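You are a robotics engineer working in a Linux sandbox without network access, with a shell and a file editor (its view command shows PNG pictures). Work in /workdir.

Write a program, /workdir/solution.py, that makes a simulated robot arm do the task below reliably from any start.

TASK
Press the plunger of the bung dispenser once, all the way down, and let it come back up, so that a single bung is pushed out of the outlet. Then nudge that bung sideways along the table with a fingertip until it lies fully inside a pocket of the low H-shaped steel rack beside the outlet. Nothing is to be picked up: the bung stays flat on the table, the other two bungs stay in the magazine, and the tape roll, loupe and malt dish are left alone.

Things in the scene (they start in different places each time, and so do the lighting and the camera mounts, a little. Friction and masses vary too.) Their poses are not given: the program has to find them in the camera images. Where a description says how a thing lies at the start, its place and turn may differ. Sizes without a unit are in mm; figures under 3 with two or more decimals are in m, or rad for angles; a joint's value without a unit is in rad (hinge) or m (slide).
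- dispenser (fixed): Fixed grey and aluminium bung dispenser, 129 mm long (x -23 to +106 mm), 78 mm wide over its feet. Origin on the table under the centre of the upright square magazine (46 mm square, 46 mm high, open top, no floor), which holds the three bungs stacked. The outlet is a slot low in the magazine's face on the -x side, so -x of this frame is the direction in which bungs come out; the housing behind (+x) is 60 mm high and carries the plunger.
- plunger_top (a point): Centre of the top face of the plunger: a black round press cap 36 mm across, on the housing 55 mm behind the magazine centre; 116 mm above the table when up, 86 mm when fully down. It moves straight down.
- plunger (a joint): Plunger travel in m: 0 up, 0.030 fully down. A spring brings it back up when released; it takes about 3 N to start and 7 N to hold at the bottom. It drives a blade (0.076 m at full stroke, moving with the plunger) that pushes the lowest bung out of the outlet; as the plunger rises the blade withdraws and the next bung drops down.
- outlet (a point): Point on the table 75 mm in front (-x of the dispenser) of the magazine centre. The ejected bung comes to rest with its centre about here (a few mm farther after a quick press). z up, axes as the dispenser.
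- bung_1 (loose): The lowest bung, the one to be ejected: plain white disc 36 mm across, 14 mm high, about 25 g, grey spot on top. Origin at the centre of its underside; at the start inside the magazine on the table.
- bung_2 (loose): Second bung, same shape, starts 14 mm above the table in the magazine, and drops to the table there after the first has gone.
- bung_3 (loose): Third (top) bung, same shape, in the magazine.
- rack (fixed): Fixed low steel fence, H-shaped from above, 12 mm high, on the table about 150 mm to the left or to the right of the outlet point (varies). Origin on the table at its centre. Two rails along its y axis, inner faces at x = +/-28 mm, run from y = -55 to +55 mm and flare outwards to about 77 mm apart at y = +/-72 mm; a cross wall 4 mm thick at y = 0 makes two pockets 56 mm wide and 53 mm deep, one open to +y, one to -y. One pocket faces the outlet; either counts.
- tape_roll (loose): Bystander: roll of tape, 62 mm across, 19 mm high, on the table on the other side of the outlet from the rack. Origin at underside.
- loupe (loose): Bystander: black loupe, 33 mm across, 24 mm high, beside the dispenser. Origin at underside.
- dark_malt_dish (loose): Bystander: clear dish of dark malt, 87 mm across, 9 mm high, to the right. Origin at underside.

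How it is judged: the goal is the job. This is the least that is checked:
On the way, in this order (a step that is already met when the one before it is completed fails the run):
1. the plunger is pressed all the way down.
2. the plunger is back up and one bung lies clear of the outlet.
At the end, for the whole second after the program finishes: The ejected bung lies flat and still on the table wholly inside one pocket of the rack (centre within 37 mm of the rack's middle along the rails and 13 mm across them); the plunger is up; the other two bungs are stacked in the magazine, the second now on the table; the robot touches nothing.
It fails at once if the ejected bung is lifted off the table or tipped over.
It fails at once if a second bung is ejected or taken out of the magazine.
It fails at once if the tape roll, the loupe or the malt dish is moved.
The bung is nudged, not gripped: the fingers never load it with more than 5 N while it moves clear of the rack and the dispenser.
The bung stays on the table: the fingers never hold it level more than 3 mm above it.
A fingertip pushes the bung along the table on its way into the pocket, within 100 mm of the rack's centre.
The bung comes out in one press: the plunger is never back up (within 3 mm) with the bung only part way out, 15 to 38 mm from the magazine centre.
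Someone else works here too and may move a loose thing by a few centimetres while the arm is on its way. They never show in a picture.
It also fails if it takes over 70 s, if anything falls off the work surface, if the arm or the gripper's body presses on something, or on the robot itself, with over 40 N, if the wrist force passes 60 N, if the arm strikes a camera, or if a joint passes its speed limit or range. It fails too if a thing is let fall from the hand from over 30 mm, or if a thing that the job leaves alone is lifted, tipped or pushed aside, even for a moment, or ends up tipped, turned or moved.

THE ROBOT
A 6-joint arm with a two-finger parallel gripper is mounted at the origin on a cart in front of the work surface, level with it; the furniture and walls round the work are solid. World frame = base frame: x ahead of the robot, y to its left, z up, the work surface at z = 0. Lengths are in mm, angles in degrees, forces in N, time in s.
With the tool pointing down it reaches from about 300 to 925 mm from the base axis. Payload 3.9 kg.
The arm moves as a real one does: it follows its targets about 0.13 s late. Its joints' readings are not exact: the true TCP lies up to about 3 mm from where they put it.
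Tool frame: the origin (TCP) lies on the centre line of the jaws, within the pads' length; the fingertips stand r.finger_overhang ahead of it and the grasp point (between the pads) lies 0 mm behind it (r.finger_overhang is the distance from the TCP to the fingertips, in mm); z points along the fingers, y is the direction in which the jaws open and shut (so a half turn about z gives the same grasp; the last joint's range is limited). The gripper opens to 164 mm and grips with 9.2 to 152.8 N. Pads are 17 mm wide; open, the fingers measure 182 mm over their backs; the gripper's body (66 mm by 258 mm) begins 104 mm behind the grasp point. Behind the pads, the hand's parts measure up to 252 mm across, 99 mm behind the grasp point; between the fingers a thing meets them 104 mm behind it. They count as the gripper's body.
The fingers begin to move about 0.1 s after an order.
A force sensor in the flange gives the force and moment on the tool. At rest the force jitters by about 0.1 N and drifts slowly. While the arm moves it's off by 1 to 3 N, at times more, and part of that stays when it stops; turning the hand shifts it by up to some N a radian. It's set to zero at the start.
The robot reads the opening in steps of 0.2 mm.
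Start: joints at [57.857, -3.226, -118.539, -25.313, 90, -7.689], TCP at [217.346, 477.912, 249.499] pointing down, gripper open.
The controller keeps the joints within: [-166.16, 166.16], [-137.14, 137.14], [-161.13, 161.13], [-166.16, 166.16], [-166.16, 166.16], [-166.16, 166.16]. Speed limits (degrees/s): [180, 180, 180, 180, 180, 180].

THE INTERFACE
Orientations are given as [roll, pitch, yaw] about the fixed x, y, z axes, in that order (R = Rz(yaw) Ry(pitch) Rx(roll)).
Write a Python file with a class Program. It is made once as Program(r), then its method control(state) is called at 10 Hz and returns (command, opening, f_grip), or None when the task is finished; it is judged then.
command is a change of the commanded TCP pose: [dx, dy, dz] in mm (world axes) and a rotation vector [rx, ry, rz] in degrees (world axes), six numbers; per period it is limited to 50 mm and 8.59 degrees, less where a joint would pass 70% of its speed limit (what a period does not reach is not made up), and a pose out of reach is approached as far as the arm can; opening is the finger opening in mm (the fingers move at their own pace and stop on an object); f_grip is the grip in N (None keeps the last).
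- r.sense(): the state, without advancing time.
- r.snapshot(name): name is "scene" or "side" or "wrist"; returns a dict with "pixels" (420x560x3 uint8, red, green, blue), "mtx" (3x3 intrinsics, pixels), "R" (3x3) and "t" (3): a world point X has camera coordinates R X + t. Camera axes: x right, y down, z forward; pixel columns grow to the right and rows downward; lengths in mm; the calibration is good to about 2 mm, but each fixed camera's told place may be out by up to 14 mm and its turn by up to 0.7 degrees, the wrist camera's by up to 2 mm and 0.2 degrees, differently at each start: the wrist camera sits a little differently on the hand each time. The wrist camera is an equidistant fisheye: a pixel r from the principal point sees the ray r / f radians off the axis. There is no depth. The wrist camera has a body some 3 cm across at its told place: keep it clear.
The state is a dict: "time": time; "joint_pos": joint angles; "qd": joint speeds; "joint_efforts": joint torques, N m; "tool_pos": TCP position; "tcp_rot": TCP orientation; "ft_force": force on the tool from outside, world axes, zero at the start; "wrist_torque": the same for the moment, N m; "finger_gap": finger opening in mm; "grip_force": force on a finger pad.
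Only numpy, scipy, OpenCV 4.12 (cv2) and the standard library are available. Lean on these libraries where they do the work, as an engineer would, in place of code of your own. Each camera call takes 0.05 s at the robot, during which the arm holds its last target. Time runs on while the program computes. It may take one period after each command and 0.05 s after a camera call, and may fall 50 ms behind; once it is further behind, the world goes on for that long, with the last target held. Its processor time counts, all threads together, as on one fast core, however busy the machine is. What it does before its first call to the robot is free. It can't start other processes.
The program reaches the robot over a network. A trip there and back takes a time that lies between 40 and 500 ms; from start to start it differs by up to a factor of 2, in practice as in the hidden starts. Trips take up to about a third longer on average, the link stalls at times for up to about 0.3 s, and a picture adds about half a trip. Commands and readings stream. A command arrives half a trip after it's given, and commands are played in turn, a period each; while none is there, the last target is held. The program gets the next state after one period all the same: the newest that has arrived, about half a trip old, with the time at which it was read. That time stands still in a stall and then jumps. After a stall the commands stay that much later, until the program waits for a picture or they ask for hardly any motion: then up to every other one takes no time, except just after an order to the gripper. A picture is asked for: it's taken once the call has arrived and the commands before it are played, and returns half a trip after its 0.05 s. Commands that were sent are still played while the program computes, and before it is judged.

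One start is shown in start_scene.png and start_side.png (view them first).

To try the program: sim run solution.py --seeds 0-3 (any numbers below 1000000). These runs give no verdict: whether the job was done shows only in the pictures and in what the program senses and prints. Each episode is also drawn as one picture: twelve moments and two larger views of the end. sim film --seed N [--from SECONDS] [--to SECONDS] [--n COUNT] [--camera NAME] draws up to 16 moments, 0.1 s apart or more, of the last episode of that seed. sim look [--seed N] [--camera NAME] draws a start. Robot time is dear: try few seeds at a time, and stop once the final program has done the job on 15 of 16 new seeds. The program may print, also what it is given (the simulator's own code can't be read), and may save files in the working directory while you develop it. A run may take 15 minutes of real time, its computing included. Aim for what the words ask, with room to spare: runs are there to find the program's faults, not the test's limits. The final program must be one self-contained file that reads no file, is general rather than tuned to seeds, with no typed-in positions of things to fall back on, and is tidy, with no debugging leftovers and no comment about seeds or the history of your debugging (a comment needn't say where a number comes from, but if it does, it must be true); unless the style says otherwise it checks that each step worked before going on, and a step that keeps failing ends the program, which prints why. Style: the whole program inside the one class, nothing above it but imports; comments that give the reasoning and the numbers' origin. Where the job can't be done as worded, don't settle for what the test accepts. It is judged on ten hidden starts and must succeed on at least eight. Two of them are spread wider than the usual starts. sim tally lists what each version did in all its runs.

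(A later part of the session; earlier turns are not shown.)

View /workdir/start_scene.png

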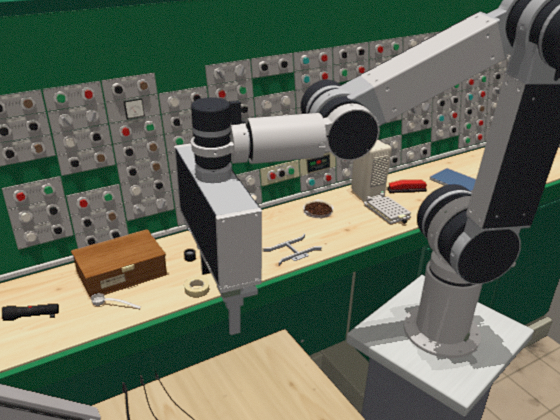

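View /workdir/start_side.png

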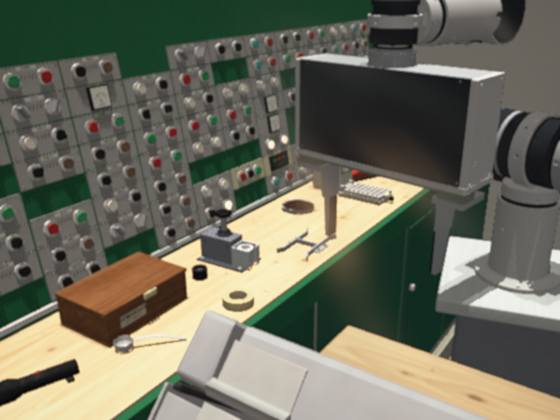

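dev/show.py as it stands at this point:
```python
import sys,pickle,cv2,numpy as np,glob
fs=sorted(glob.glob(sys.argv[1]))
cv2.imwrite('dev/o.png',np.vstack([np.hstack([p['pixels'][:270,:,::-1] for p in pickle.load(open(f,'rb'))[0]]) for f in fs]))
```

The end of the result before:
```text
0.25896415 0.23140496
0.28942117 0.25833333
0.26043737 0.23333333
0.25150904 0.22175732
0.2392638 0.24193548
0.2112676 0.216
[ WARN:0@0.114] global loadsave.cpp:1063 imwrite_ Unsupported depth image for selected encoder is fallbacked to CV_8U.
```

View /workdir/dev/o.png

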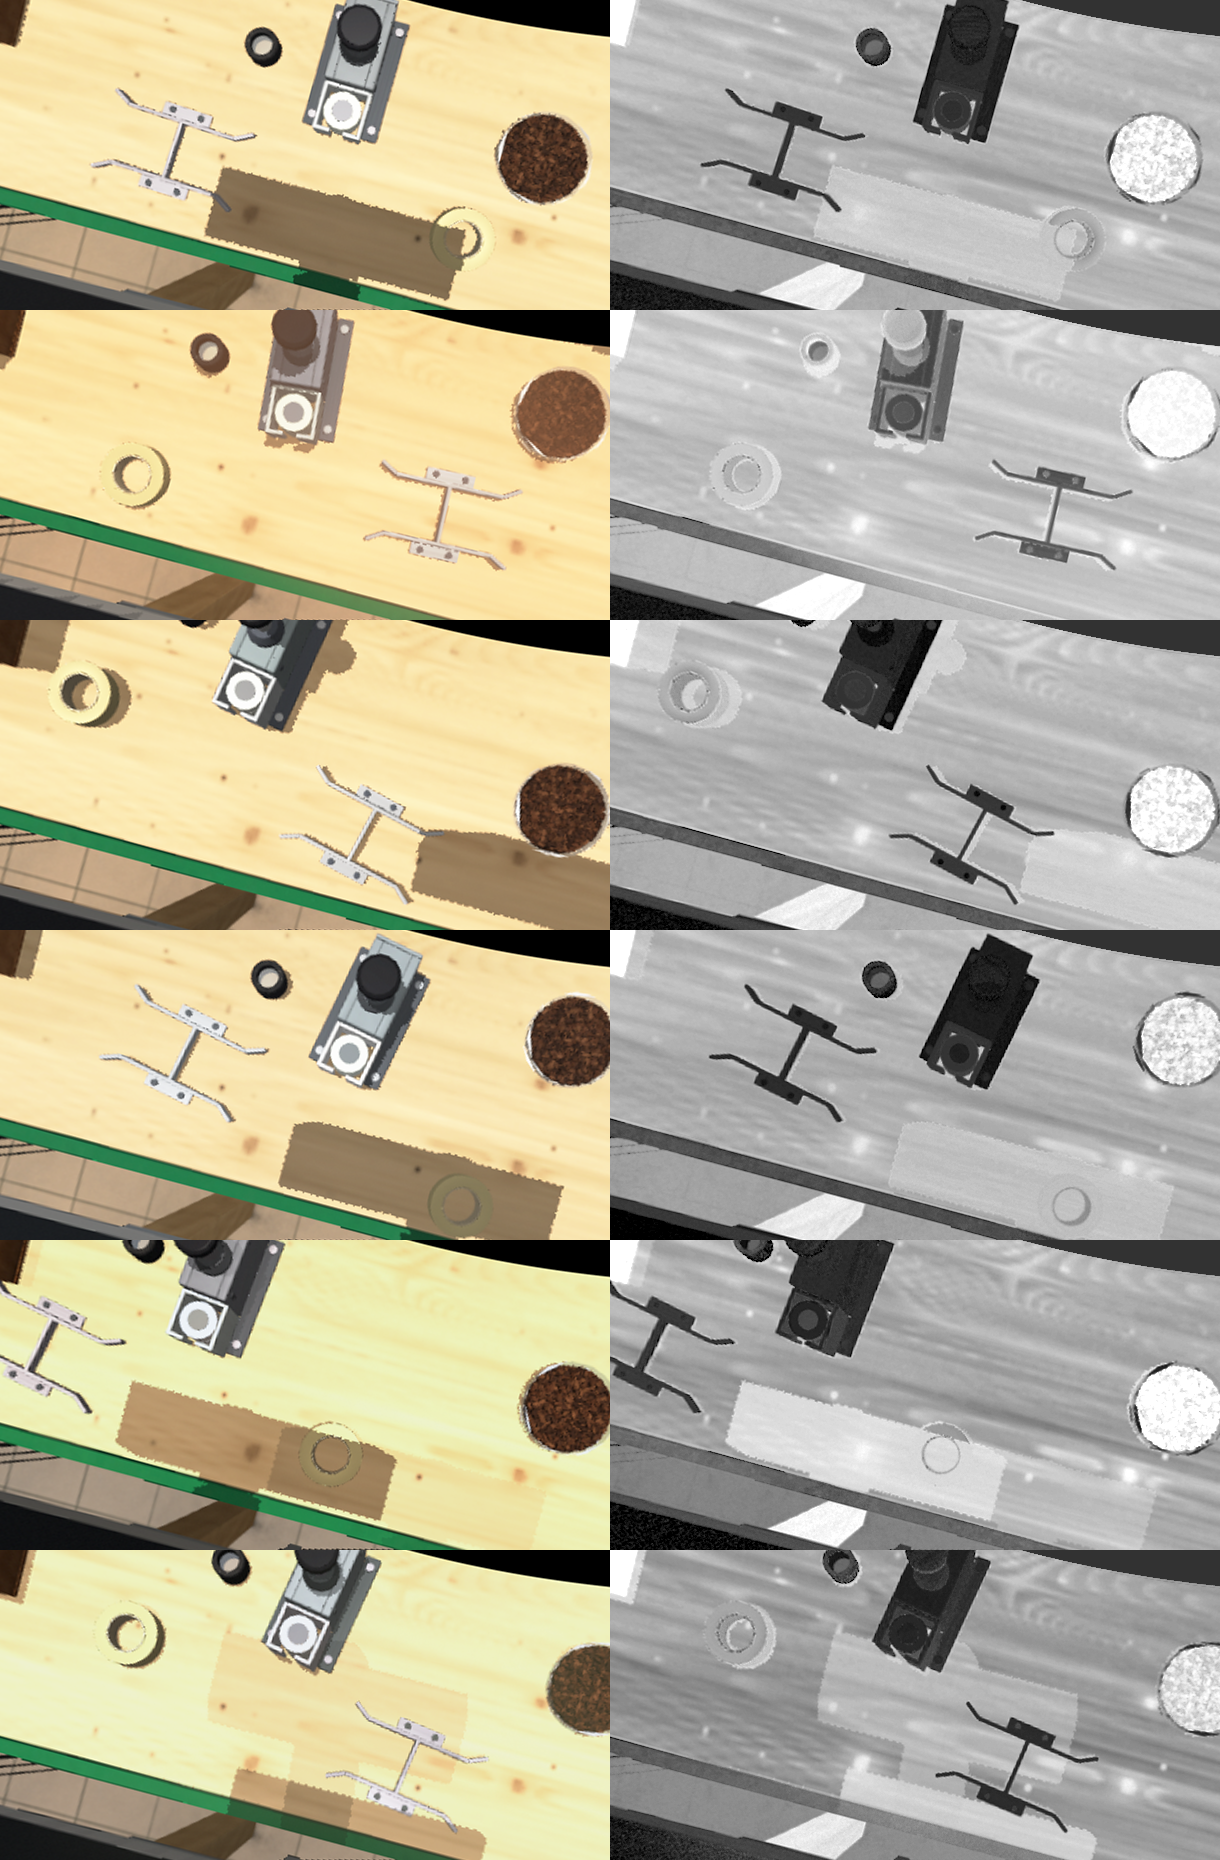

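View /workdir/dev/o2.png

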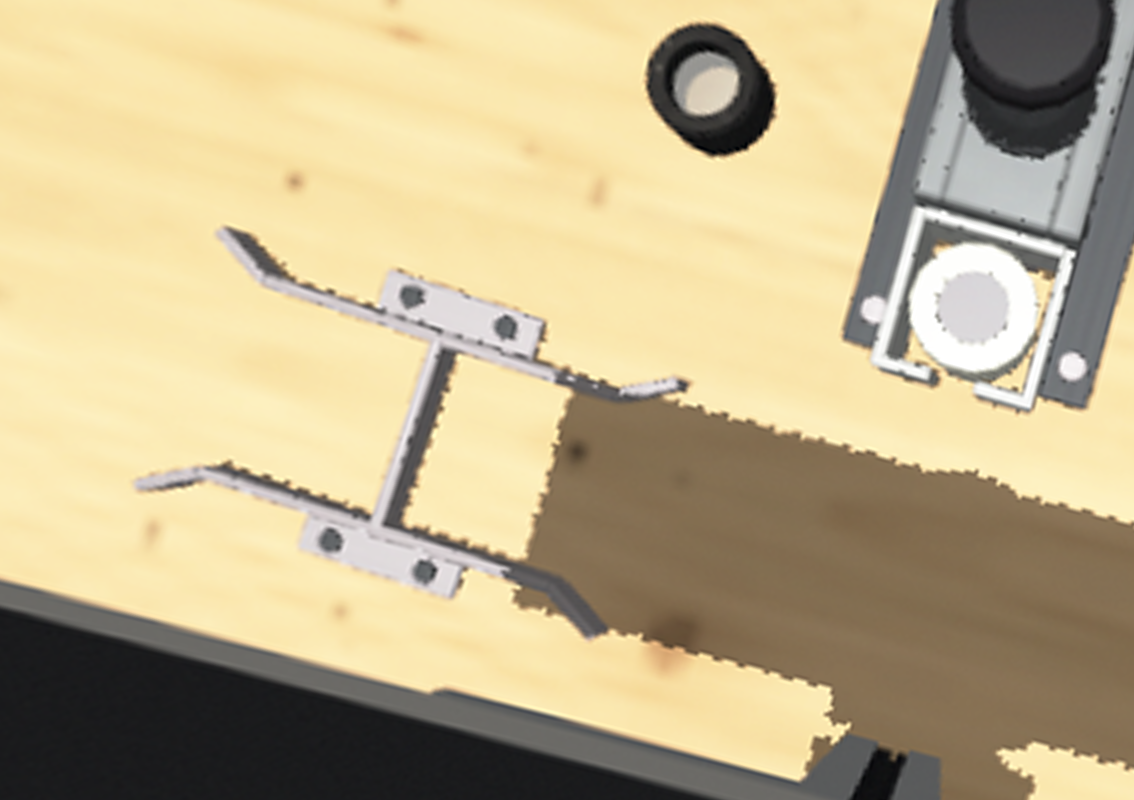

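```bash
cd /workdir; cat > solution.py <<'E'
import cv2
import numpy as np
from scipy.optimize import minimize
from scipy.spatial.transform import Rotation


class Program:
    """Eject one bung and nudge it into the rack with the shut fingertips.

    Everything is found with the wrist camera (the fixed ones may be 14 mm out).
    The job is a generator, _job, that yields one command per period.
    Units: mm, N, s, radians. A pose on the table is (x, y, heading).
    """

    class Failed(Exception):
        """A step did not work; the message says why."""

    PERIOD = 0.1

    # Sizes from the task description.
    BUNG_R, BUNG_H = 18.0, 14.0
    CAP_R, CAP_X, CAP_UP, CAP_DOWN = 18.0, 55.0, 116.0, 86.0
    MAGAZINE_HALF, MAGAZINE_H, OUTLET_X = 23.0, 46.0, -75.0
    FOOT_CENTRE, FOOT_HALF = (41.5, 0.0), (64.5, 39.0)
    RACK_H = 12.0
    HAND_HALF = (33.0, 129.0)
    # Measured in wrist pictures: the bung's grey spot, and the centre line of
    # a rail (the given inner face plus half of about 3 mm of steel).
    SPOT_R = 10.0
    RAIL = np.array([(40.0, -72.0), (29.5, -55.0), (29.5, 55.0), (40.0, 72.0)])

    # Viewpoints for the fingertips; the first takes in the bench's whole depth
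    # and a metre of its length. The bench is turned 15 degrees clockwise in the
    # start pictures: at this yaw the long hand is parallel to the wall behind it.
    VIEWPOINTS = ((455, 55, 300), (490, 150, 330), (440, -80, 330))
    BENCH_YAW = np.radians(-15)

    # Pushing. The shut fingertips are 17 x 18 mm, so each face is 9 mm out.
    TOUCH = BUNG_R + 9.0    # finger axis to bung centre while they touch
    STANDOFF = TOUCH + 8.0  # room to turn the finger (corner 12.4 mm) and for 3 mm of error
    PUSH_Z = 5.0            # low on the bung so that it cannot tip, yet off the table
    HOP_Z = 35.0            # over the bung, the rack and the bystanders (24 mm at most)
    GATE_Y = 78.0           # be on the pocket's axis here, before the flares (72 mm)
    GOAL_Y = 26.0           # 6 mm short of the cross wall, 11 mm inside the 37 mm limit
    STROKE = 35.0           # farthest push between two pictures

    def __init__(self, r):
        self.r = r
        self.state = None
        self.job = self._job()
        self.tip = None     # commanded fingertip position
        self.yaw = None     # commanded yaw of the hand, which points straight down
        self.table_z = 0.0  # the table's height as the arm reads it
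        self.rack_edges = self._rack_edges()
        self.dispenser_edges = self._dispenser_edges()

    def control(self, state):
        self.state = state
        command = next(self.job, None)
        return None if command is None else (list(command), 0.0, 30.0)

    # ---------------------------------------------------------------- the job

    def _job(self):
        self.tip = self._measured_tip()
        self.yaw = np.radians(self.state["tcp_rot"][2])
        try:
            dispenser, rack = yield from self._survey()
            dispenser = yield from self._aim_at_cap(dispenser)
            yield from self._press(dispenser)
            bung, rack = yield from self._check_ejection(dispenser, rack)
            yield from self._nudge(bung, dispenser, rack)
            print("Done: the bung lies in the pocket.")
        except self.Failed as why:
            print("Stopped:", why)
            yield from self._move(self.tip + (0, 0, 40), speed=60)

    def _survey(self):
        """Find the dispenser and the rack; the rack's +y pocket faces the outlet."""
        for viewpoint in self.VIEWPOINTS:
            yield from self._move(viewpoint, self.BENCH_YAW, speed=250)
            view = yield from self._look()
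            dispenser, rack = self._find_dispenser(view), self._find_rack(view)
            if dispenser is None or rack is None:
                continue
            outlet = self._to_local(rack, self._to_world(dispenser, (self.OUTLET_X, 0)))
            if outlet[1] < 0:
                rack[2] += np.pi
            if 80 < np.linalg.norm(outlet) < 250:  # about 150 mm is expected
                return dispenser, rack
        raise self.Failed("the dispenser and the rack were not found from any viewpoint")

    def _aim_at_cap(self, dispenser):
        """Measure again with the fingers over the magazine: the camera is then over the cap."""
        for height in (45, 90):
            yield from self._move((*dispenser[:2], self.CAP_UP + height), speed=160)
            pose, score = self._fit((yield from self._look()), self.dispenser_edges, dispenser)
            if score > 0.4:
                return pose
        raise self.Failed("the plunger cap was not recognised from close by")

    def _press(self, dispenser):
        """One press, down to the plunger's end stop, and a slow release."""
        cap = self._to_world(dispenser, (self.CAP_X, 0))
        yield from self._move((*cap, self.CAP_UP + 10), speed=80)
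        yield from self._settle()
        zero = self.state["ft_force"][2]
        # The arm's readings may be 3 mm out, so only the last part is felt for.
        yield from self._move((*cap, self.CAP_DOWN + 4), speed=20)
        while True:
            yield from self._settle()
            force = self.state["ft_force"][2] - zero
            print("press", self.state["time"], self.tip[2], self._measured_tip()[2], force)
            if force > 16:
                break
            if self.tip[2] < self.CAP_DOWN - 7:
                raise self.Failed("the plunger's end stop was not felt")
            yield from self._move(self.tip - (0, 0, 0.7), periods=1)
        self.table_z = self._measured_tip()[2] - self.CAP_DOWN
        if self.table_z > 4.5:
            raise self.Failed("the plunger stuck before it was all the way down")
        yield from self._move((*cap, self.CAP_UP + 8), speed=30)
        yield from self._move((*cap, self.CAP_UP + 25), speed=80)

    def _check_ejection(self, dispenser, rack):
        """See the bung outside the dispenser, and measure the rack from close by."""
        outlet = self._to_world(dispenser, (self.OUTLET_X, 0))
        between = (outlet + rack[:2]) / 2
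        for height in (25, 70):
            yield from self._move_to_see(between, self.CAP_UP + height)
            view = yield from self._look()
            bung = self._find_bung(view, outlet, 70, dispenser)
            pose, score = self._fit(view, self.rack_edges, rack)
            if bung is not None and score > 0.4:
                return bung, pose
        raise self.Failed("no bung was seen at the outlet, or the rack was lost")

    def _nudge(self, bung, dispenser, rack):
        """Push in short strokes, each planned on a new picture of the bung."""
        for _ in range(16):
            across, along = self._to_local(rack, bung)
            print("bung", self.state["time"], across, along, self._to_local((*self.tip[:2], self.yaw), bung))
            if abs(across) < 11 and abs(along) < self.GOAL_Y + 5:
                break
            if self.state["time"] > 62:
                raise self.Failed("time ran out before the bung was in the pocket")
            direction, length, yaw = self._plan_stroke(bung, dispenser, rack)
            start = bung - self.STANDOFF * direction
            if not self._can_slide_to(start, bung):
                yield from self._hop(start, yaw)
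                # The bung may have been moved meanwhile: look before coming down beside it.
                seen = yield from self._see_bung(bung, dispenser)
                if np.linalg.norm(seen - bung) < 4:
                    yield from self._guarded_move((*start, self.table_z + self.PUSH_Z), 40)
                bung = yield from self._see_bung(seen, dispenser)
                continue
            z = self.tip[2]
            end = bung + (length - self.TOUCH) * direction
            yield from self._move((*start, z), yaw, speed=40)
            yield from self._guarded_move((*end, z), 30)
            yield from self._move((*(end - (self.STANDOFF - self.TOUCH) * direction), z), speed=40)
            bung = yield from self._see_bung(bung + length * direction, dispenser)
        else:
            raise self.Failed("the bung would not go into the pocket")
        yield from self._move((*self.tip[:2], self.HOP_Z + 25), speed=80)
        bung = yield from self._see_bung(bung, dispenser)
        print("final", self._to_local(rack, bung))

    def _see_bung(self, expected, dispenser):
        """Where the bung is now; if the hand hides it, draw back for a wider view."""
        bung = self._find_bung((yield from self._look()), expected, 50, dispenser)
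        if bung is None:
            yield from self._move((*self.tip[:2], self.CAP_UP + 25), speed=120)
            yield from self._move_to_see(expected, self.tip[2])
            bung = self._find_bung((yield from self._look()), expected, 90, dispenser)
        if bung is None:
            raise self.Failed("the bung was lost from sight")
        return bung

    # --------------------------------------------------------------- planning

    def _plan_stroke(self, bung, dispenser, rack):
        """Direction, length and hand yaw of the next push.

        A disc leaves a flat face along its normal, so a face of the fingertips
        is turned square to the push. The best direction with room for it is taken.
        """
        here = self._to_local(rack, bung)
        aim_y = self.GATE_Y if here[1] > self.GATE_Y + 20 else self.GOAL_Y
        if abs(here[0]) > 14:  # too far off the axis to start between the flares
            aim_y = self.GATE_Y
        way = self._to_world(rack, (0, aim_y)) - bung
        distance = np.linalg.norm(way)
        length = distance / np.ceil(distance / self.STROKE - 0.15) if distance > 10 else distance
        for swerve in sorted(np.radians(np.arange(-70, 71, 5)), key=abs):
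            heading = np.arctan2(way[1], way[0]) + swerve
            direction = np.array([np.cos(heading), np.sin(heading)])
            # Of the four faces, use the one that keeps the hand nearest parallel to the wall.
            yaw = self.BENCH_YAW + (heading - self.BENCH_YAW + np.pi / 4) % (np.pi / 2) - np.pi / 4
            reach = length if abs(swerve) < 0.01 else min(length, 20.0)
            if self._has_room(bung, direction, reach, yaw, dispenser, rack):
                return direction, reach, yaw
        raise self.Failed("there is no room for a fingertip behind the bung")

    def _has_room(self, bung, direction, length, yaw, dispenser, rack):
        """Do finger, hand and bung clear the fixed things all through this stroke?"""
        finger = bung + np.linspace(-self.STANDOFF, length - self.TOUCH, 8)[:, None] * direction
        steel = self._to_world(rack, self._rack_lines()[0])
        cap = self._to_world(dispenser, (self.CAP_X, 0))

        def gap(points):
            foot = self._box_distance(self._to_local(dispenser, points) - self.FOOT_CENTRE,
                                      self.FOOT_HALF)
            rails = np.linalg.norm(points[:, None] - steel, axis=2).min(axis=1) - 1.5
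            return min(foot.min(), rails.min())

        # With the fingertips at the table the hand's underside is level with the cap.
        hand_gap = self._box_distance(self._to_local((*cap, yaw), finger), self.HAND_HALF).min()
        path = bung + np.linspace(length / 4, length, 4)[:, None] * direction
        return (gap(finger) > 16 and hand_gap > self.CAP_R + 8
                and gap(path) > min(self.BUNG_R, gap(bung[None]) - 1))

    def _can_slide_to(self, start, bung):
        """Is the finger down, and so near the start that it gets there without touching?"""
        path = np.linspace(self.tip[:2], start, 6)
        return (self.tip[2] < self.BUNG_H and np.linalg.norm(start - self.tip[:2]) < 22
                and np.linalg.norm(path - bung, axis=1).min() > self.TOUCH + 3.5)

    # ----------------------------------------------------------------- motion

    def _measured_tip(self):
        return np.array(self.state["tool_pos"]) - (0, 0, self.r.finger_overhang)

    def _move(self, tip, yaw=None, speed=100.0, periods=None):
        """Straight move with eased ends, at a mean speed in mm/s and at most 40 degrees/s."""
        shift = np.asarray(tip, float) - self.tip
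        turn = 0.0 if yaw is None else yaw - self.yaw
        if periods is None:
            duration = max(np.linalg.norm(shift) / speed, abs(np.degrees(turn)) / 40)
            periods = max(2, int(np.ceil(duration / self.PERIOD)))
        u = np.linspace(0, 1, periods + 1)
        for part in np.diff(3 * u**2 - 2 * u**3):
            self.tip = self.tip + part * shift
            self.yaw += part * turn
            yield np.r_[part * shift, 0, 0, np.degrees(part * turn)]

    def _guarded_move(self, tip, speed):
        """A slow move that backs off if it meets something firm."""
        zero, origin = np.array(self.state["ft_force"]), self.tip
        for command in self._move(tip, speed=speed):
            yield command
            # 12 N is well over the sensor's error in motion (3 N) and the bung's drag.
            if np.linalg.norm(self.state["ft_force"] - zero) > 12:
                yield from self._move(origin, speed=80)
                raise self.Failed("the finger met something firm")

    def _hop(self, spot, yaw):
        """Go over the low things to stand above a spot."""
        if self.tip[2] < self.HOP_Z:
            yield from self._move((*self.tip[:2], self.HOP_Z), speed=80)
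        yield from self._move((*spot, self.tip[2]), yaw, speed=130)
        yield from self._move((*spot, self.HOP_Z), speed=130)

    def _move_to_see(self, spot, z):
        """Put the camera, which is 65 mm out along the tool's x axis, about over a spot."""
        stand = self._to_world((*spot, self.BENCH_YAW), (-50, 0))
        yield from self._move((*stand, z), self.BENCH_YAW, speed=160)

    def _hold(self, periods):
        for _ in range(periods):
            yield np.zeros(6)

    def _settle(self):
        """Wait for a reading taken after the last command has been carried out."""
        yield from self._hold(5)

    # ----------------------------------------------------------------- vision

    def _look(self):
        """A wrist picture, taken at rest, with the two maps that the models read.

        'yellow' is high on wood and low on steel, paint and bungs, in light or shade;
        'light' is the log of the blue channel, so a step in it is a ratio of brightness.
        """
        yield from self._hold(3)  # the arm runs 0.13 s behind its targets
        view = dict(self.r.snapshot("wrist"))
        rgb = cv2.GaussianBlur(view["pixels"].astype(np.float32), (0, 0), 0.7)
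        warm = (rgb[..., 0] + rgb[..., 1]) / 2
        view["yellow"] = np.clip((warm - rgb[..., 2]) / (warm + 10), 0, 0.3)
        view["light"] = np.log(rgb[..., 2] + 10)
        return view

    @staticmethod
    def _eye(view):
        return -np.asarray(view["R"]).T @ view["t"]

    @staticmethod
    def _sample(view, name, points):
        """A map's values at a 2-D array of world points (equidistant fisheye)."""
        ray = points @ np.asarray(view["R"]).T + view["t"]
        off_axis = np.hypot(ray[..., 0], ray[..., 1]) + 1e-9
        scale = np.arctan2(off_axis, ray[..., 2]) / off_axis
        k = np.asarray(view["mtx"])
        pixels = ray[..., :2] * scale[..., None] * np.diag(k)[:2] + k[:2, 2]
        return cv2.remap(view[name], pixels.astype(np.float32), None, cv2.INTER_LINEAR,
                         borderMode=cv2.BORDER_REPLICATE)

    def _plan_view(self, view, name, z):
        """A map seen from above on the plane at height z, 2 mm a cell, and the cells' places."""
        eye = self._eye(view)
        grid = np.stack(np.meshgrid(eye[0] + np.arange(-260, 260, 2.0),
                                    eye[1] + np.arange(-440, 440, 2.0)), axis=-1)
        return self._sample(view, name, self._at_height(grid, z)), grid

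    @staticmethod
    def _match(plan, template):
        """Correlation with the template centred on each cell."""
        pad = len(template) // 2
        plan = cv2.copyMakeBorder(plan, pad, pad, pad, pad, cv2.BORDER_REPLICATE)
        return cv2.matchTemplate(plan, template.astype(np.float32), cv2.TM_CCOEFF_NORMED)

    # A model is a list of edges (map, full step, points): points[0] lie on the side
    # where the map is low, points[1] on the side where it is high.

    def _circle_edge(self, centre, radius, z):
        angles = np.linspace(0, 2 * np.pi, 36, endpoint=False)
        out = np.c_[np.cos(angles), np.sin(angles)]
        return self._at_height(centre + np.multiply.outer([radius - 1.5, radius + 1.5], out), z)

    def _dispenser_edges(self):
        """The black cap, the top bung's spot, and the bright rim of the magazine."""
        run = np.linspace(-18, 18, 10)
        rim = np.array([[self._to_world((0, 0, side * np.pi / 2), (self.MAGAZINE_HALF + out, t))
                         for side in range(4) for t in run] for out in (1.5, -1.5)])
        return [("light", 0.3, self._circle_edge((self.CAP_X, 0), self.CAP_R, self.CAP_UP)),
                ("light", 0.15, self._circle_edge((0, 0), self.SPOT_R, 3 * self.BUNG_H)),
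                ("light", 0.4, self._at_height(rim, self.MAGAZINE_H))]

    def _rack_outline(self):
        return [self.RAIL, -self.RAIL, np.array([(-28.0, 0.0), (28.0, 0.0)])]

    def _rack_lines(self):
        """Points every 3 mm along the rack's walls, and the walls' normals there."""
        points, normals = [], []
        for line in self._rack_outline():
            for a, b in zip(line, line[1:]):
                length = np.linalg.norm(b - a)
                points += list(np.linspace(a, b, int(length / 3)))
                normals += [np.array([a[1] - b[1], b[0] - a[0]]) / length] * int(length / 3)
        return np.array(points), np.array(normals)

    def _rack_edges(self):
        """Steel with wood on both sides; at half height the walls' outline is symmetric."""
        points, normals = self._rack_lines()
        # Leave out the middle of the rails, where the foot plates and the cross wall join.
        free = (np.abs(points[:, 1]) > 26) | (np.abs(points[:, 0]) < 22)
        points, normals = points[free], normals[free]
        pairs = [np.r_[points + d * normals, points - d * normals] for d in (1.0, 5.0)]
        return [("yellow", 0.15, self._at_height(np.array(pairs), self.RACK_H / 2))]

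    def _score(self, view, edges, pose):
        """Share of a model's edges that the picture shows at this pose (-1 to 1)."""
        shares = []
        for name, step, points in edges:
            world = self._at_height(self._to_world(pose, points[..., :2]), points[..., 2])
            low, high = self._sample(view, name, world)
            shares.append(np.tanh((high - low) / step).mean())
        return float(np.mean(shares))

    def _fit(self, view, edges, pose):
        """Refine a pose that is within about 5 mm and 5 degrees; returns it and its score."""
        unit = np.array([1, 1, np.radians(1)])

        def cost(change):
            return -self._score(view, edges, pose + change * unit)

        first = min((np.array([x, y, a]) for x in (-4, -2, 0, 2, 4) for y in (-4, -2, 0, 2, 4)
                     for a in (-3, 0, 3)), key=cost)
        best = minimize(cost, first, method="Nelder-Mead", options={
            "initial_simplex": first + np.r_[np.zeros((1, 3)), np.eye(3)],
            "xatol": 0.1, "fatol": 1e-3})
        return pose + best.x * unit, -best.fun

    def _find_dispenser(self, view):
        """Try each white ring with a grey middle as the top bung, the cap all round it."""
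        plan, grid = self._plan_view(view, "light", 3 * self.BUNG_H)
        radius = 2 * np.hypot(*np.mgrid[-11:12, -11:12])
        ring = np.select([radius < self.SPOT_R, radius < self.BUNG_R], [0.5, 1.0], 0.2)
        match = self._match(plan, ring)
        peaks = np.argwhere((match == cv2.dilate(match, np.ones((11, 11)))) & (match > 0.1))
        peaks = sorted(map(tuple, peaks), key=lambda cell: -match[cell])[:6]
        guesses = [np.r_[grid[cell], heading] for cell in peaks
                   for heading in np.radians(np.arange(-90, 91, 3))]
        if not guesses:
            return None
        guess = max(guesses, key=lambda pose: self._score(view, self.dispenser_edges, pose))
        pose, score = self._fit(view, self.dispenser_edges, guess)
        print("dispenser", pose, score, [round(float(match[c]), 2) for c in peaks])
        return pose if score > 0.35 else None

    def _find_rack(self, view):
        """Match the H at every heading, then fit the best match."""
        plan, grid = self._plan_view(view, "yellow", self.RACK_H / 2)
        best, guess = -1.0, None
        for heading in np.radians(np.arange(-90, 90, 5)):
            template = np.full((91, 91), 255, np.uint8)
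            lines = [np.int32(np.round(8 * (self._to_world((0, 0, heading), line) / 2 + 45)))
                     for line in self._rack_outline()]
            cv2.polylines(template, lines, False, 0, 2, cv2.LINE_AA, shift=3)
            _, top, _, (column, row) = cv2.minMaxLoc(self._match(plan, template))
            if top > best:
                best, guess = top, np.r_[grid[row, column], heading]
        pose, score = self._fit(view, self.rack_edges, guess)
        print("rack", pose, score, best)
        return pose if score > 0.35 else None

    def _find_bung(self, view, near, reach, dispenser):
        """Centre of the white disc on the table within reach of a spot, or None.

        Only its outline against the wood counts, so the hand may hide part of it.
        """
        angles = np.linspace(0, 2 * np.pi, 40, endpoint=False)
        out = np.c_[np.cos(angles), np.sin(angles)]
        eye = self._eye(view)

        def best_of(centres, band):
            # The outline is the top rim on the side away from the camera, else the bottom rim.
            z = self.table_z + self.BUNG_H * ((centres - eye[:2]) @ out.T + self.BUNG_R > 0)
            inner, outer = (self._at_height(centres[:, None] + (self.BUNG_R + d) * out, z)
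                            for d in (-band, band))
            step = self._sample(view, "yellow", outer) - self._sample(view, "yellow", inner)
            # The hand is grey too, but much darker than the wood.
            white = self._sample(view, "light", inner) > self._sample(view, "light", outer) - 0.3
            score = (np.tanh(step / 0.15) * white).mean(axis=1)
            return centres[score.argmax()], score.max()

        def square(centre, half, pitch):
            ticks = np.arange(-half, half + pitch / 2, pitch)
            return centre + np.stack(np.meshgrid(ticks, ticks), axis=-1).reshape(-1, 2)

        centres = square(near, reach, 2.5)
        inside = self._to_local(dispenser, centres) - self.FOOT_CENTRE
        centre, _ = best_of(centres[self._box_distance(inside, self.FOOT_HALF) > 12], 2.5)
        centre, score = best_of(square(centre, 3, 0.3), 1.2)
        print("  bung score", score)
        return centre if score > 0.22 else None

    # --------------------------------------------------------------- geometry

    @staticmethod
    def _to_world(pose, points):
        c, s = np.cos(pose[2]), np.sin(pose[2])
        return np.asarray(points) @ np.array([[c, s], [-s, c]]) + pose[:2]

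    @staticmethod
    def _to_local(pose, points):
        c, s = np.cos(pose[2]), np.sin(pose[2])
        return (np.asarray(points) - pose[:2]) @ np.array([[c, -s], [s, c]])

    @staticmethod
    def _at_height(points, z):
        return np.concatenate([points, np.broadcast_to(z, points.shape[:-1])[..., None]], axis=-1)

    @staticmethod
    def _box_distance(points, half):
        return np.linalg.norm(np.maximum(np.abs(points) - half, 0), axis=-1)
E
cat > dev/t1.py <<'E'
import sys,pickle,glob,time,numpy as np
sys.path.insert(0,'.')
from solution import Program
np.set_printoptions(precision=2,suppress=True)
class R:
    finger_overhang=11
    def snapshot(s,n): return s.p
def view(P,p):
    P.r.p=p; g=P._look()
    try:
        while 1: next(g)
    except StopIteration as e: return e.value
if __name__=='__main__':
  P=Program(R())
  for f in sorted(glob.glob('dev/a_*')):
    print(f)
    for p in pickle.load(open(f,'rb'))[0]:
        v=view(P,p); t=time.process_time(); d=P._find_dispenser(v); t1=time.process_time(); r=P._find_rack(v); t2=time.process_time()
        if d is not None: P._find_bung(v,P._to_world(d,(-75,0)),90,d); print('   ',P._to_local(d,r[:2])-(-75,0),np.degrees([d[2],r[2]-d[2]]),round(t1-t,2),round(t2-t1,2),round(time.process_time()-t2,2))
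E
python3 dev/t1.py
```

```text
dev/a_1799221446731157172.pkl
dispenser [543.53 -12.52  -0.3 ] 0.7873265147209167 [0.69, 0.5, 0.49, 0.48, 0.47, 0.47]
rack [263.75 309.99   0.82] 0.0 0.9878574013710022
  bung score 0.15201235
Traceback (most recent call last):
  File "/workdir/dev/t1.py", line 19, in <module>
    if d is not None: P._find_bung(v,P._to_world(d,(-75,0)),90,d); print('   ',P._to_local(d,r[:2])-(-75,0),np.degrees([d[2],r[2]-d[2]]),round(t1-t,2),round(t2-t1,2),round(time.process_time()-t2,2))
                                                                                             ~^^^^
TypeError: 'NoneType' object is not subscriptable
```

```bash
cd /workdir; python3 - <<'E'
s=open('solution.py').read()
s=s.replace('''    def _match(plan, template):''','''    def _match(plan, template, method):''')
s=s.replace("template.astype(np.float32), cv2.TM_CCOEFF_NORMED)","template.astype(np.float32), method)")
s=s.replace('''        match = self._match(plan, ring)
''','''        match = self._match(plan, ring, cv2.TM_CCOEFF_NORMED)
''')
s=s.replace('''        best, guess = -1.0, None
''','''        # Keep only what is greyer than its surroundings and under 18 mm wide.
        thin = cv2.morphologyEx(plan, cv2.MORPH_BLACKHAT, np.ones((9, 9)))
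        best, guess = -np.inf, None
''')
s=s.replace("template = np.full((91, 91), 255, np.uint8)","template = np.zeros((91, 91), np.uint8)").replace("False, 0, 2, cv2","False, 255, 2, cv2")
s=s.replace("self._match(plan, template))","self._match(thin, template, cv2.TM_CCOEFF))")
open('solution.py','w').write(s)
E
sed -i 's/if d is not None:/if d is not None and r is not None:/' dev/t1.py; python3 dev/t1.py
```

```text
dev/a_1799221446731157172.pkl
dispenser [543.53 -12.52  -0.3 ] 0.7873265147209167 [0.69, 0.5, 0.49, 0.48, 0.47, 0.47]
rack [510.64 158.93  -0.32] 0.807255744934082 16374.15234375
  bung score 0.15201235
    [ -6.35 154.46] [-16.91  -1.36] 0.07 0.11 0.06
dispenser [543.56 -12.89  -0.3 ] 0.7939181327819824 [0.69, 0.52, 0.5, 0.47, 0.46, 0.46]
rack [510.07 158.69  -0.32] 0.850016176700592 20664.330078125
  bung score 0.21451004
    [ -7.83 153.95] [-17.24  -1.07] 0.07 0.1 0.05
dev/a_1799221446804021054.pkl
dispenser [551.2   33.03  -0.19] 0.8523595929145813 [0.73, 0.5, 0.49, 0.49, 0.48, 0.48]
rack [ 455.64 -114.28   -0.22] 0.6955232620239258 10647.421875
  bung score 0.099078536
    [   8.71 -162.6 ] [-10.79  -1.65] 0.07 0.1 0.06
dispenser [550.99  32.68  -0.19] 0.8983491063117981 [0.74, 0.48, 0.48, 0.47, 0.46, 0.44]
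rack [ 454.97 -115.04   -0.22] 0.7279223203659058 11975.650390625
  bung score 0.18481807
    [   9.05 -163.37] [-11.04  -1.4 ] 0.07 0.11 0.05
dev/a_1799221446885909952.pkl
dispenser [581.63  78.62  -0.46] 0.8682055473327637 [0.71, 0.5, 0.49, 0.49, 0.49, 0.47]
rack [445.53 -31.59  -0.49] 0.8272239565849304 15278.0419921875
  bung score 0.13327742
    [   1.99 -159.18] [-26.36  -1.71] 0.07 0.11 0.06
dispenser [581.36  78.96  -0.47] 0.8528267741203308 [0.67, 0.5, 0.48, 0.47, 0.46, 0.46]
rack [444.96 -31.69  -0.49] 0.89295893907547 19868.11328125
  bung score 0.15562539
    [   3.18 -160.28] [-26.81  -1.27] 0.07 0.11 0.06
dev/a_1799221447083080843.pkl
dispenser [531.91 -19.2   -0.47] 0.886167049407959 [0.67, 0.51, 0.48, 0.47, 0.47, 0.47]
rack [537.41 148.69  -0.46] 0.8494992256164551 19310.060546875
  bung score 0.1643389
    [  3.39 151.95] [-27.11   0.51] 0.07 0.1 0.06
dispenser [531.21 -19.91  -0.46] 0.9072511196136475 [0.64, 0.57, 0.55, 0.44, 0.44, 0.43]
rack [536.88 148.38  -0.46] 0.8760709762573242 22377.517578125
  bung score 0.1850132
    [  4.96 153.13] [-26.51   0.03] 0.07 0.11 0.06
dev/a_1799221452283616863.pkl
dispenser [572.81 122.38  -0.42] 0.8560623526573181 [0.67, 0.51, 0.49, 0.49, 0.48, 0.48]
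rack [556.18 293.47  -0.46] 0.7467822432518005 17299.244140625
  bung score 0.13661307
    [ -9.29 149.82] [-23.81  -2.32] 0.07 0.11 0.06
dispenser [572.16 122.72  -0.42] 0.7674551010131836 [0.65, 0.46, 0.46, 0.45, 0.45, 0.44]
rack [555.29 292.71  -0.45] 0.6961256265640259 18960.58203125
  bung score 0.17782639
    [ -9.76 148.32] [-24.08  -1.9 ] 0.06 0.1 0.06
dev/a_1799221452357899156.pkl
dispenser [568.69  28.9   -0.46] 0.8986169695854187 [0.7, 0.52, 0.51, 0.5, 0.49, 0.49]
rack [442.93 -76.72  -0.41] 0.8149181008338928 16544.2421875
  bung score 0.12783408
    [   9.44 -150.56] [-26.44   3.05] 0.07 0.12 0.06
dispenser [568.72  28.38  -0.47] 0.8414612412452698 [0.65, 0.48, 0.46, 0.46, 0.44, 0.44]
rack [442.77 -77.54  -0.41] 0.895258903503418 20125.8671875
  bung score 0.13922329
    [  10.2  -151.27] [-26.75   3.31] 0.06 0.1 0.06
```

```bash
cd /workdir; cat > dev/wrap.py <<'E'


import pickle, time
np.set_printoptions(precision=2, suppress=True)
Base = Program
class Program(Base):
    def __init__(s, r):
        Base.__init__(s, r); s.pics = []; s.log = []; s.fn = '/workdir/dev/r_%d.pkl' % time.time_ns()
    def _look(s):
        v = yield from Base._look(s)
        s.pics.append({k: v[k] for k in ('pixels', 'mtx', 'R', 't')} | {'tip': s.tip, 'yaw': s.yaw, 'st': s.r.sense()})
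        return v
    def control(s, st):
        c = Base.control(s, st)
        s.log.append((st, s.tip, s.yaw))
        if c is None:
            pickle.dump((s.pics, s.log), open(s.fn, 'wb')); print(s.fn)
        return c
E
cat > dev/go.sh <<'E'
cd /workdir; cat solution.py dev/wrap.py > dev/cur.py; sim run dev/cur.py --seeds $1
E
cat > dev/show.py <<'E'
import sys,pickle,cv2,numpy as np,glob
f=sys.argv[1] if len(sys.argv)>1 else sorted(glob.glob('dev/r_*'))[-1]
ims=[p['pixels'][:280,:,::-1] for p in pickle.load(open(f,'rb'))[0]]
while len(ims)%3: ims.append(ims[0]*0)
cv2.imwrite('dev/o.png',np.vstack([np.hstack(ims[i:i+3]) for i in range(0,len(ims),3)]))
E
bash dev/go.sh 0; python3 dev/show.py
```

View /workdir/dev/o.png

```text
seed 0: ran (30.49 s, 0.13 s of it while the program computed)
  peaks (forces smoothed over 0.04 s; joint_speed as a share of its limit): {'wrist_N': 18.51, 'joint_speed': 0.26}
  printed:
    dispenser [531.01 -18.68  -0.45] 0.8732333779335022 [0.68, 0.52, 0.49, 0.48, 0.47, 0.46]
    rack [536.56 148.73  -0.46] 0.8613696694374084 19438.583984375
    press 7.8833 90.0 90.84742924567733 6.861416360700748
    press 8.4917 89.3 90.1494904061555 6.980875399981707
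    press 9.0917 88.6 89.4607858995516 7.35020169971438
    press 9.6833 87.89999999999999 88.75013880880766 7.22649126803051
    press 10.2917 87.19999999999999 88.0336664886102 7.690275936954171
    press 10.8917 86.49999999999999 87.73944623425469 16.981700693742894
      bung score 0.85417545
    bung 13.9917 5.020659278756443 152.99102232657972 [ 32.88 -75.25]
      bung score 0.6612586
      bung score 0.53588396
    bung 17.4333 4.618406511727768 153.1259026862241 [ 0.41 34.89]
      bung score 0.52905434
    bung 19.475 3.482384597466071 128.61987409487023 [-0.37 34.44]
      bung score 0.5286063
    bung 21.5 1.8760726583773673 103.71218981446374 [-0.11 34.59]
      bung score 0.5238985
    bung 23.6083 0.13488035964434125 78.40225276702864 [-0.11 34.59]
      bung score 0.5394627
    bung 25.6333 0.47088710280302054 52.73706535423513 [-0.4  34.46]
      bung score 0.5388389
    bung 27.7083 0.09031829174692045 26.49177495480747 [-0.08 34.51]
      bung score 0.8460396
    final [-0.72 26.09]
    Done: the bung lies in the pocket.
    /workdir/dev/r_1799221776381459236.pkl
seed 0 drawn, picture: /workdir/pics/film_8_0.png
1 run
```

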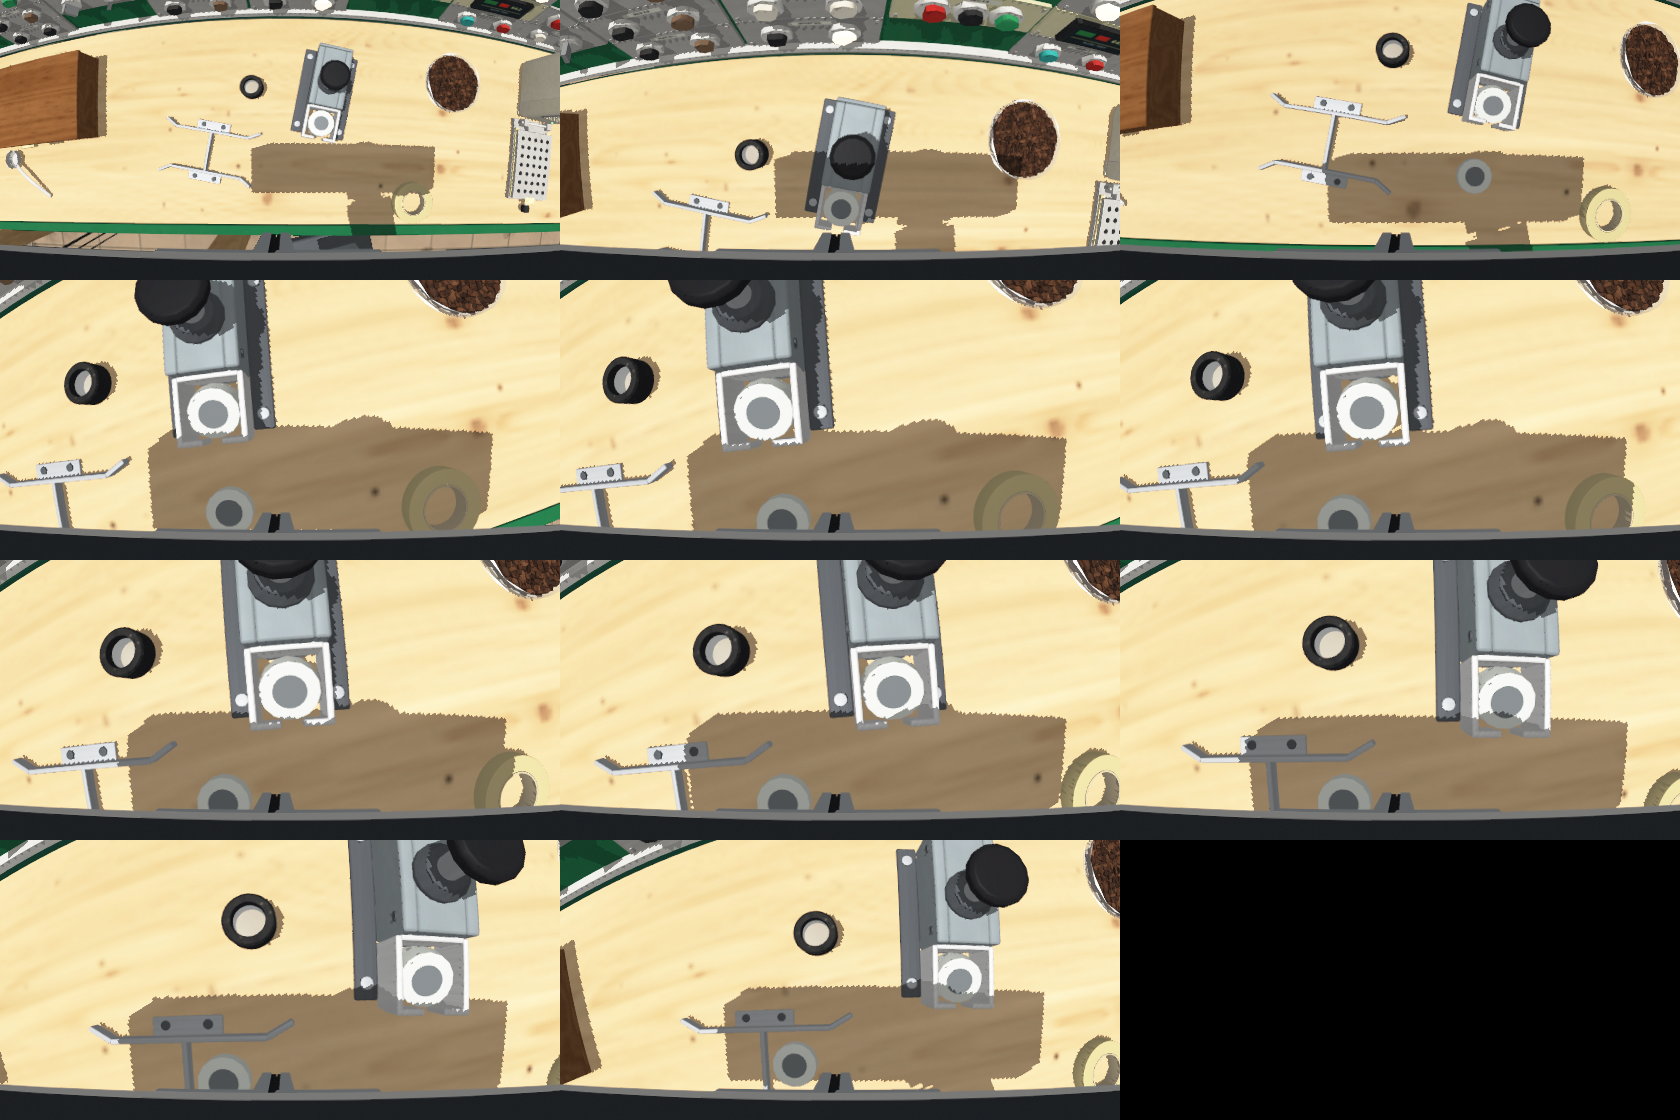

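```bash
cd /workdir; python3 - <<'E'
s=open('solution.py').read()
a=s.index('    def _press(self'); b=s.index('    # --------------------------------------------------------------- planning')
s=s[:a]+'''    def _press(self, dispenser):
        """One press, down to the plunger's end stop, and a slow release."""
        cap = self._to_world(dispenser, (self.CAP_X, 0))
        yield from self._move((*cap, self.CAP_UP + 10), speed=80)
        zero = yield from self._force_at_rest()
        # The arm's readings may be 3 mm out, so the last 4 mm are felt for. Against the
        # stop the force rises by about 23 N/mm (measured), so 0.5 mm steps add 12 N at
        # most, and 15 N is more than the spring (7 N) plus the sensor's error (3 N).
        yield from self._guarded_move((*cap, self.CAP_DOWN + 4), speed=20, limit=20)
        while (yield from self._force_at_rest())[2] - zero[2] < 15:
            if self.tip[2] < self.CAP_DOWN - 6:
                raise self.Failed("the plunger's end stop was not felt")
            yield from self._move(self.tip - (0, 0, 0.5))
        self.table_z = self._measured_tip()[2] - self.CAP_DOWN
        print("press", self.state["time"], self.table_z, self.state["ft_force"] - zero)
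        yield from self._move((*cap, self.CAP_UP + 8), speed=30)
        yield from self._move((*cap, self.CAP_UP + 25), speed=80)

    def _check_ejection(self, dispenser, rack):
        """See the cap back up and a bung outside; measure the rack again, now nearer."""
        outlet = self._to_world(dispenser, (self.OUTLET_X, 0))
        for height in (45, 90):
            # From here the cap is seen aslant: one left down would show 9 mm off.
            yield from self._move_to_see(outlet, self.CAP_UP + height)
            view = yield from self._look()
            cap = self._score(view, self.dispenser_edges[:1], dispenser)
            print("cap", cap)
            bung = self._find_bung(view, outlet, 70, dispenser)
            if cap > 0.3 and bung is not None:
                pose, score = self._fit(view, self.rack_edges, rack)
                print("rack", pose - rack, score, self._to_local(dispenser, bung))
                return bung, (pose if score > self.SEEN else rack)
        raise self.Failed("no bung was seen at the outlet" if bung is None
                          else "the plunger did not come back up")

    def _nudge(self, bung, dispenser, rack):
        """Push in short strokes. Each move is planned on a new picture of the bung,
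        which corrects drift and follows the bung if someone moves it."""
        while True:
            across, along = self._to_local(rack, bung)
            print("bung", self.state["time"], np.array([across, along]), self._to_local((*self.tip[:2], self.yaw), bung), self.tip[2].round())
            inside = abs(across) < 11 and abs(along) < self.GOAL_Y + 5
            if inside and self.tip[2] > self.RACK_H:
                return
            if self.state["time"] > self.DEADLINE:
                raise self.Failed("time ran out before the bung was seen in the pocket")
            if inside:  # lift clear, then confirm
                yield from self._move((*self.tip[:2], self.HOP_Z + 25), speed=80)
            else:
                bung = yield from self._advance(bung, *self._plan_stroke(bung, dispenser, rack))
            bung = yield from self._see_bung(bung, dispenser)

    def _advance(self, bung, direction, length, yaw):
        """The next move towards making a stroke; returns where the bung should then be."""
        start = bung - self.STANDOFF * direction
        z = self.table_z + self.PUSH_Z
        if self._can_slide_to(start, bung):
            end = bung + (length - self.TOUCH) * direction
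            yield from self._move((*start, z), yaw, speed=40)
            yield from self._guarded_move((*end, z), speed=30)
            yield from self._move((*(start + length * direction), z), speed=40)
            return bung + length * direction
        if self.RACK_H < self.tip[2] < self.HOP_Z + 1 and np.linalg.norm(start - self.tip[:2]) < 6:
            yield from self._move((*start, self.HOP_Z), yaw, speed=40)
            yield from self._guarded_move((*start, z), speed=40)
        else:
            yield from self._hop(start, yaw)
        return bung

    def _see_bung(self, expected, dispenser):
        """Where the bung is now; if the hand hides it, draw back for a wider view."""
        bung = self._find_bung((yield from self._look()), expected, 50, dispenser)
        if bung is None:
            yield from self._move((*self.tip[:2], self.CAP_UP + 25), speed=120)
            yield from self._move_to_see(expected, self.tip[2])
            bung = self._find_bung((yield from self._look()), expected, 90, dispenser)
        if bung is None:
            raise self.Failed("the bung was lost from sight")
        return bung

'''+s[b:]
s=s.replace('''        A disc leaves a flat face along its normal, so a face of the fingertips
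        is turned square to the push. The best direction with room for it is taken.''','''        A disc leaves a flat face along its normal, so the back of a finger is turned
        square to the push. The straightest direction with room for it is taken.''')
s=s.replace('''            # Of the four faces, use the one that keeps the hand nearest parallel to the wall.
            yaw = self.BENCH_YAW + (heading - self.BENCH_YAW + np.pi / 4) % (np.pi / 2) - np.pi / 4
''','''            # Use whichever finger keeps the camera on the side towards the wall.
            yaw = self.BENCH_YAW + (heading - self.BENCH_YAW) % np.pi - np.pi / 2
''')
s=s.replace('''speed=100.0, periods=None):''','''speed=100.0):''')
s=s.replace('''        if periods is None:
            duration = max(np.linalg.norm(shift) / speed, abs(np.degrees(turn)) / 40)
            periods = max(2, int(np.ceil(duration / self.PERIOD)))
        u = np.linspace(0, 1, periods + 1)
''','''        duration = max(np.linalg.norm(shift) / speed, abs(np.degrees(turn)) / 40)
        u = np.linspace(0, 1, int(np.ceil(duration / self.PERIOD)) + 1)
''')
s=s.replace('''    def _guarded_move(self, tip, speed):
        """A slow move that backs off if it meets something firm."""''','''    def _guarded_move(self, tip, speed, limit=12.0):
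        """A slow move that backs off if it meets something firm.

        The usual limit is well over the sensor's error in motion (3 N) and a bung's drag.
        """''')
s=s.replace('''            # 12 N is well over the sensor's error in motion (3 N) and the bung's drag.
            if np.linalg.norm(self.state["ft_force"] - zero) > 12:''','''            if np.linalg.norm(self.state["ft_force"] - zero) > limit:''')
s=s.replace('''        """Put the camera, which is 65 mm out along the tool's x axis, about over a spot."""
        stand = self._to_world((*spot, self.BENCH_YAW), (-50, 0))''','''        """Stand 25 mm short of a spot, so that the hand does not hide it from the camera."""
        stand = self._to_world((*spot, self.BENCH_YAW), (-25, 0))''')
a=s.index('    def _hold(self'); b=s.index('    # ----------------------------------------------------------------- vision')
s=s[:a]+'''    def _come_to_rest(self):
        """Let the arm catch up (it runs 0.13 s late) and take a wrist picture.

        A picture is only taken once all earlier commands are played, so afterwards
        the readings are up to date however slow the link is.
        """
        for _ in range(3):
            yield np.zeros(6)
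        picture = self.r.snapshot("wrist")
        self.state = self.r.sense()
        return picture

    def _force_at_rest(self):
        yield from self._come_to_rest()
        return np.array(self.state["ft_force"])

'''+s[b:]
s=s.replace('''        yield from self._hold(3)  # the arm runs 0.13 s behind its targets
        view = dict(self.r.snapshot("wrist"))
''','''        view = dict((yield from self._come_to_rest()))
''')
s=s.replace("    PERIOD = 0.1\n","""    PERIOD = 0.1
    DEADLINE = 63.0  # leaves time for one more stroke and for lifting clear within 70 s
    SEEN = 0.35      # least score of a fitted model; true fits score about 0.7 to 0.9
""")
s=s.replace("if score > 0.4:","if score > self.SEEN:").replace("score > 0.35 else","score > self.SEEN else").replace("score > 0.22 else","score > 0.28 else")
s=s.replace('''        print("  bung score", score)\n''','''        print("  bung score", score, end=" ")\n''')
open('solution.py','w').write(s)
E
sed -i 's/    def snapshot(s,n): return s.p/&\n    def sense(s): return {}/' dev/t1.py
cat > dev/t2.py <<'E'
# kinematic test of the stroke planner with a displaced bung
import sys,numpy as np,collections,io,contextlib
sys.path.insert(0,'.')
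from solution import Program
class R: finger_overhang=11
rng=np.random.default_rng(0); res=collections.Counter(); T=[];mg=[]
class S(Program):
    def _see_bung(s,e,d):
        for _ in range(5): yield np.zeros(6)
        return s.b+rng.normal(0,.5,2)
for i in range(400):
    P=S(R()); d=np.array([550,30,np.radians(-15+rng.uniform(-18,18))]); side=rng.choice([-1,1])
    r=np.r_[P._to_world(d,(-75+rng.uniform(-15,15),side*rng.uniform(140,170))),d[2]+np.radians(rng.uniform(-7,7))+(np.pi if side>0 else 0)]
    a=rng.uniform(0,6.3); m=rng.uniform(15,45); loc=np.array([-76+m*np.cos(a),m*np.sin(a)])
    if loc[0]>-43: continue
    P.b=P._to_world(d,loc); P.tip=np.r_[P._to_world(d,(-100,0)),160]; P.yaw=P.BENCH_YAW
    P.state={'time':17,'ft_force':np.zeros(3)}; steel=P._to_world(r,P._rack_lines()[0]); g=99;hit=0
    try:
      with contextlib.redirect_stdout(io.StringIO()):
        for c in P._nudge(P.b.copy(),d,r):
            P.state['time']+=.1
            f=(*P.tip[:2],P.yaw); l=P._to_local(f,P.b)
            cap=P._to_world(d,(55,0))
            if P.tip[2]<15:
                q=np.clip(l,-9,9); v=l-q; n=np.linalg.norm(v)
                if n<18: P.b=P._to_world(f,q+v/n*18); hit|=abs(l[0])>6
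                g=min(g,P._box_distance(P._to_local(f,cap),P.HAND_HALF)-18)
            hit|=2*(np.linalg.norm(steel-P.b,axis=1).min()<19)
      res['ok',hit]+=1; T.append(P.state['time']);mg.append(g)
    except P.Failed as e:
        res[str(e)]+=1; print(loc.round(),side,P._to_local(r,P.b).round(),e)
print(res,np.percentile(T,[50,90,100]),min(mg))
E
python3 dev/t2.py
```

```text
Counter({('ok', np.int64(0)): 373}) [32.4 34.6 44.2] 9.390425491931495
```

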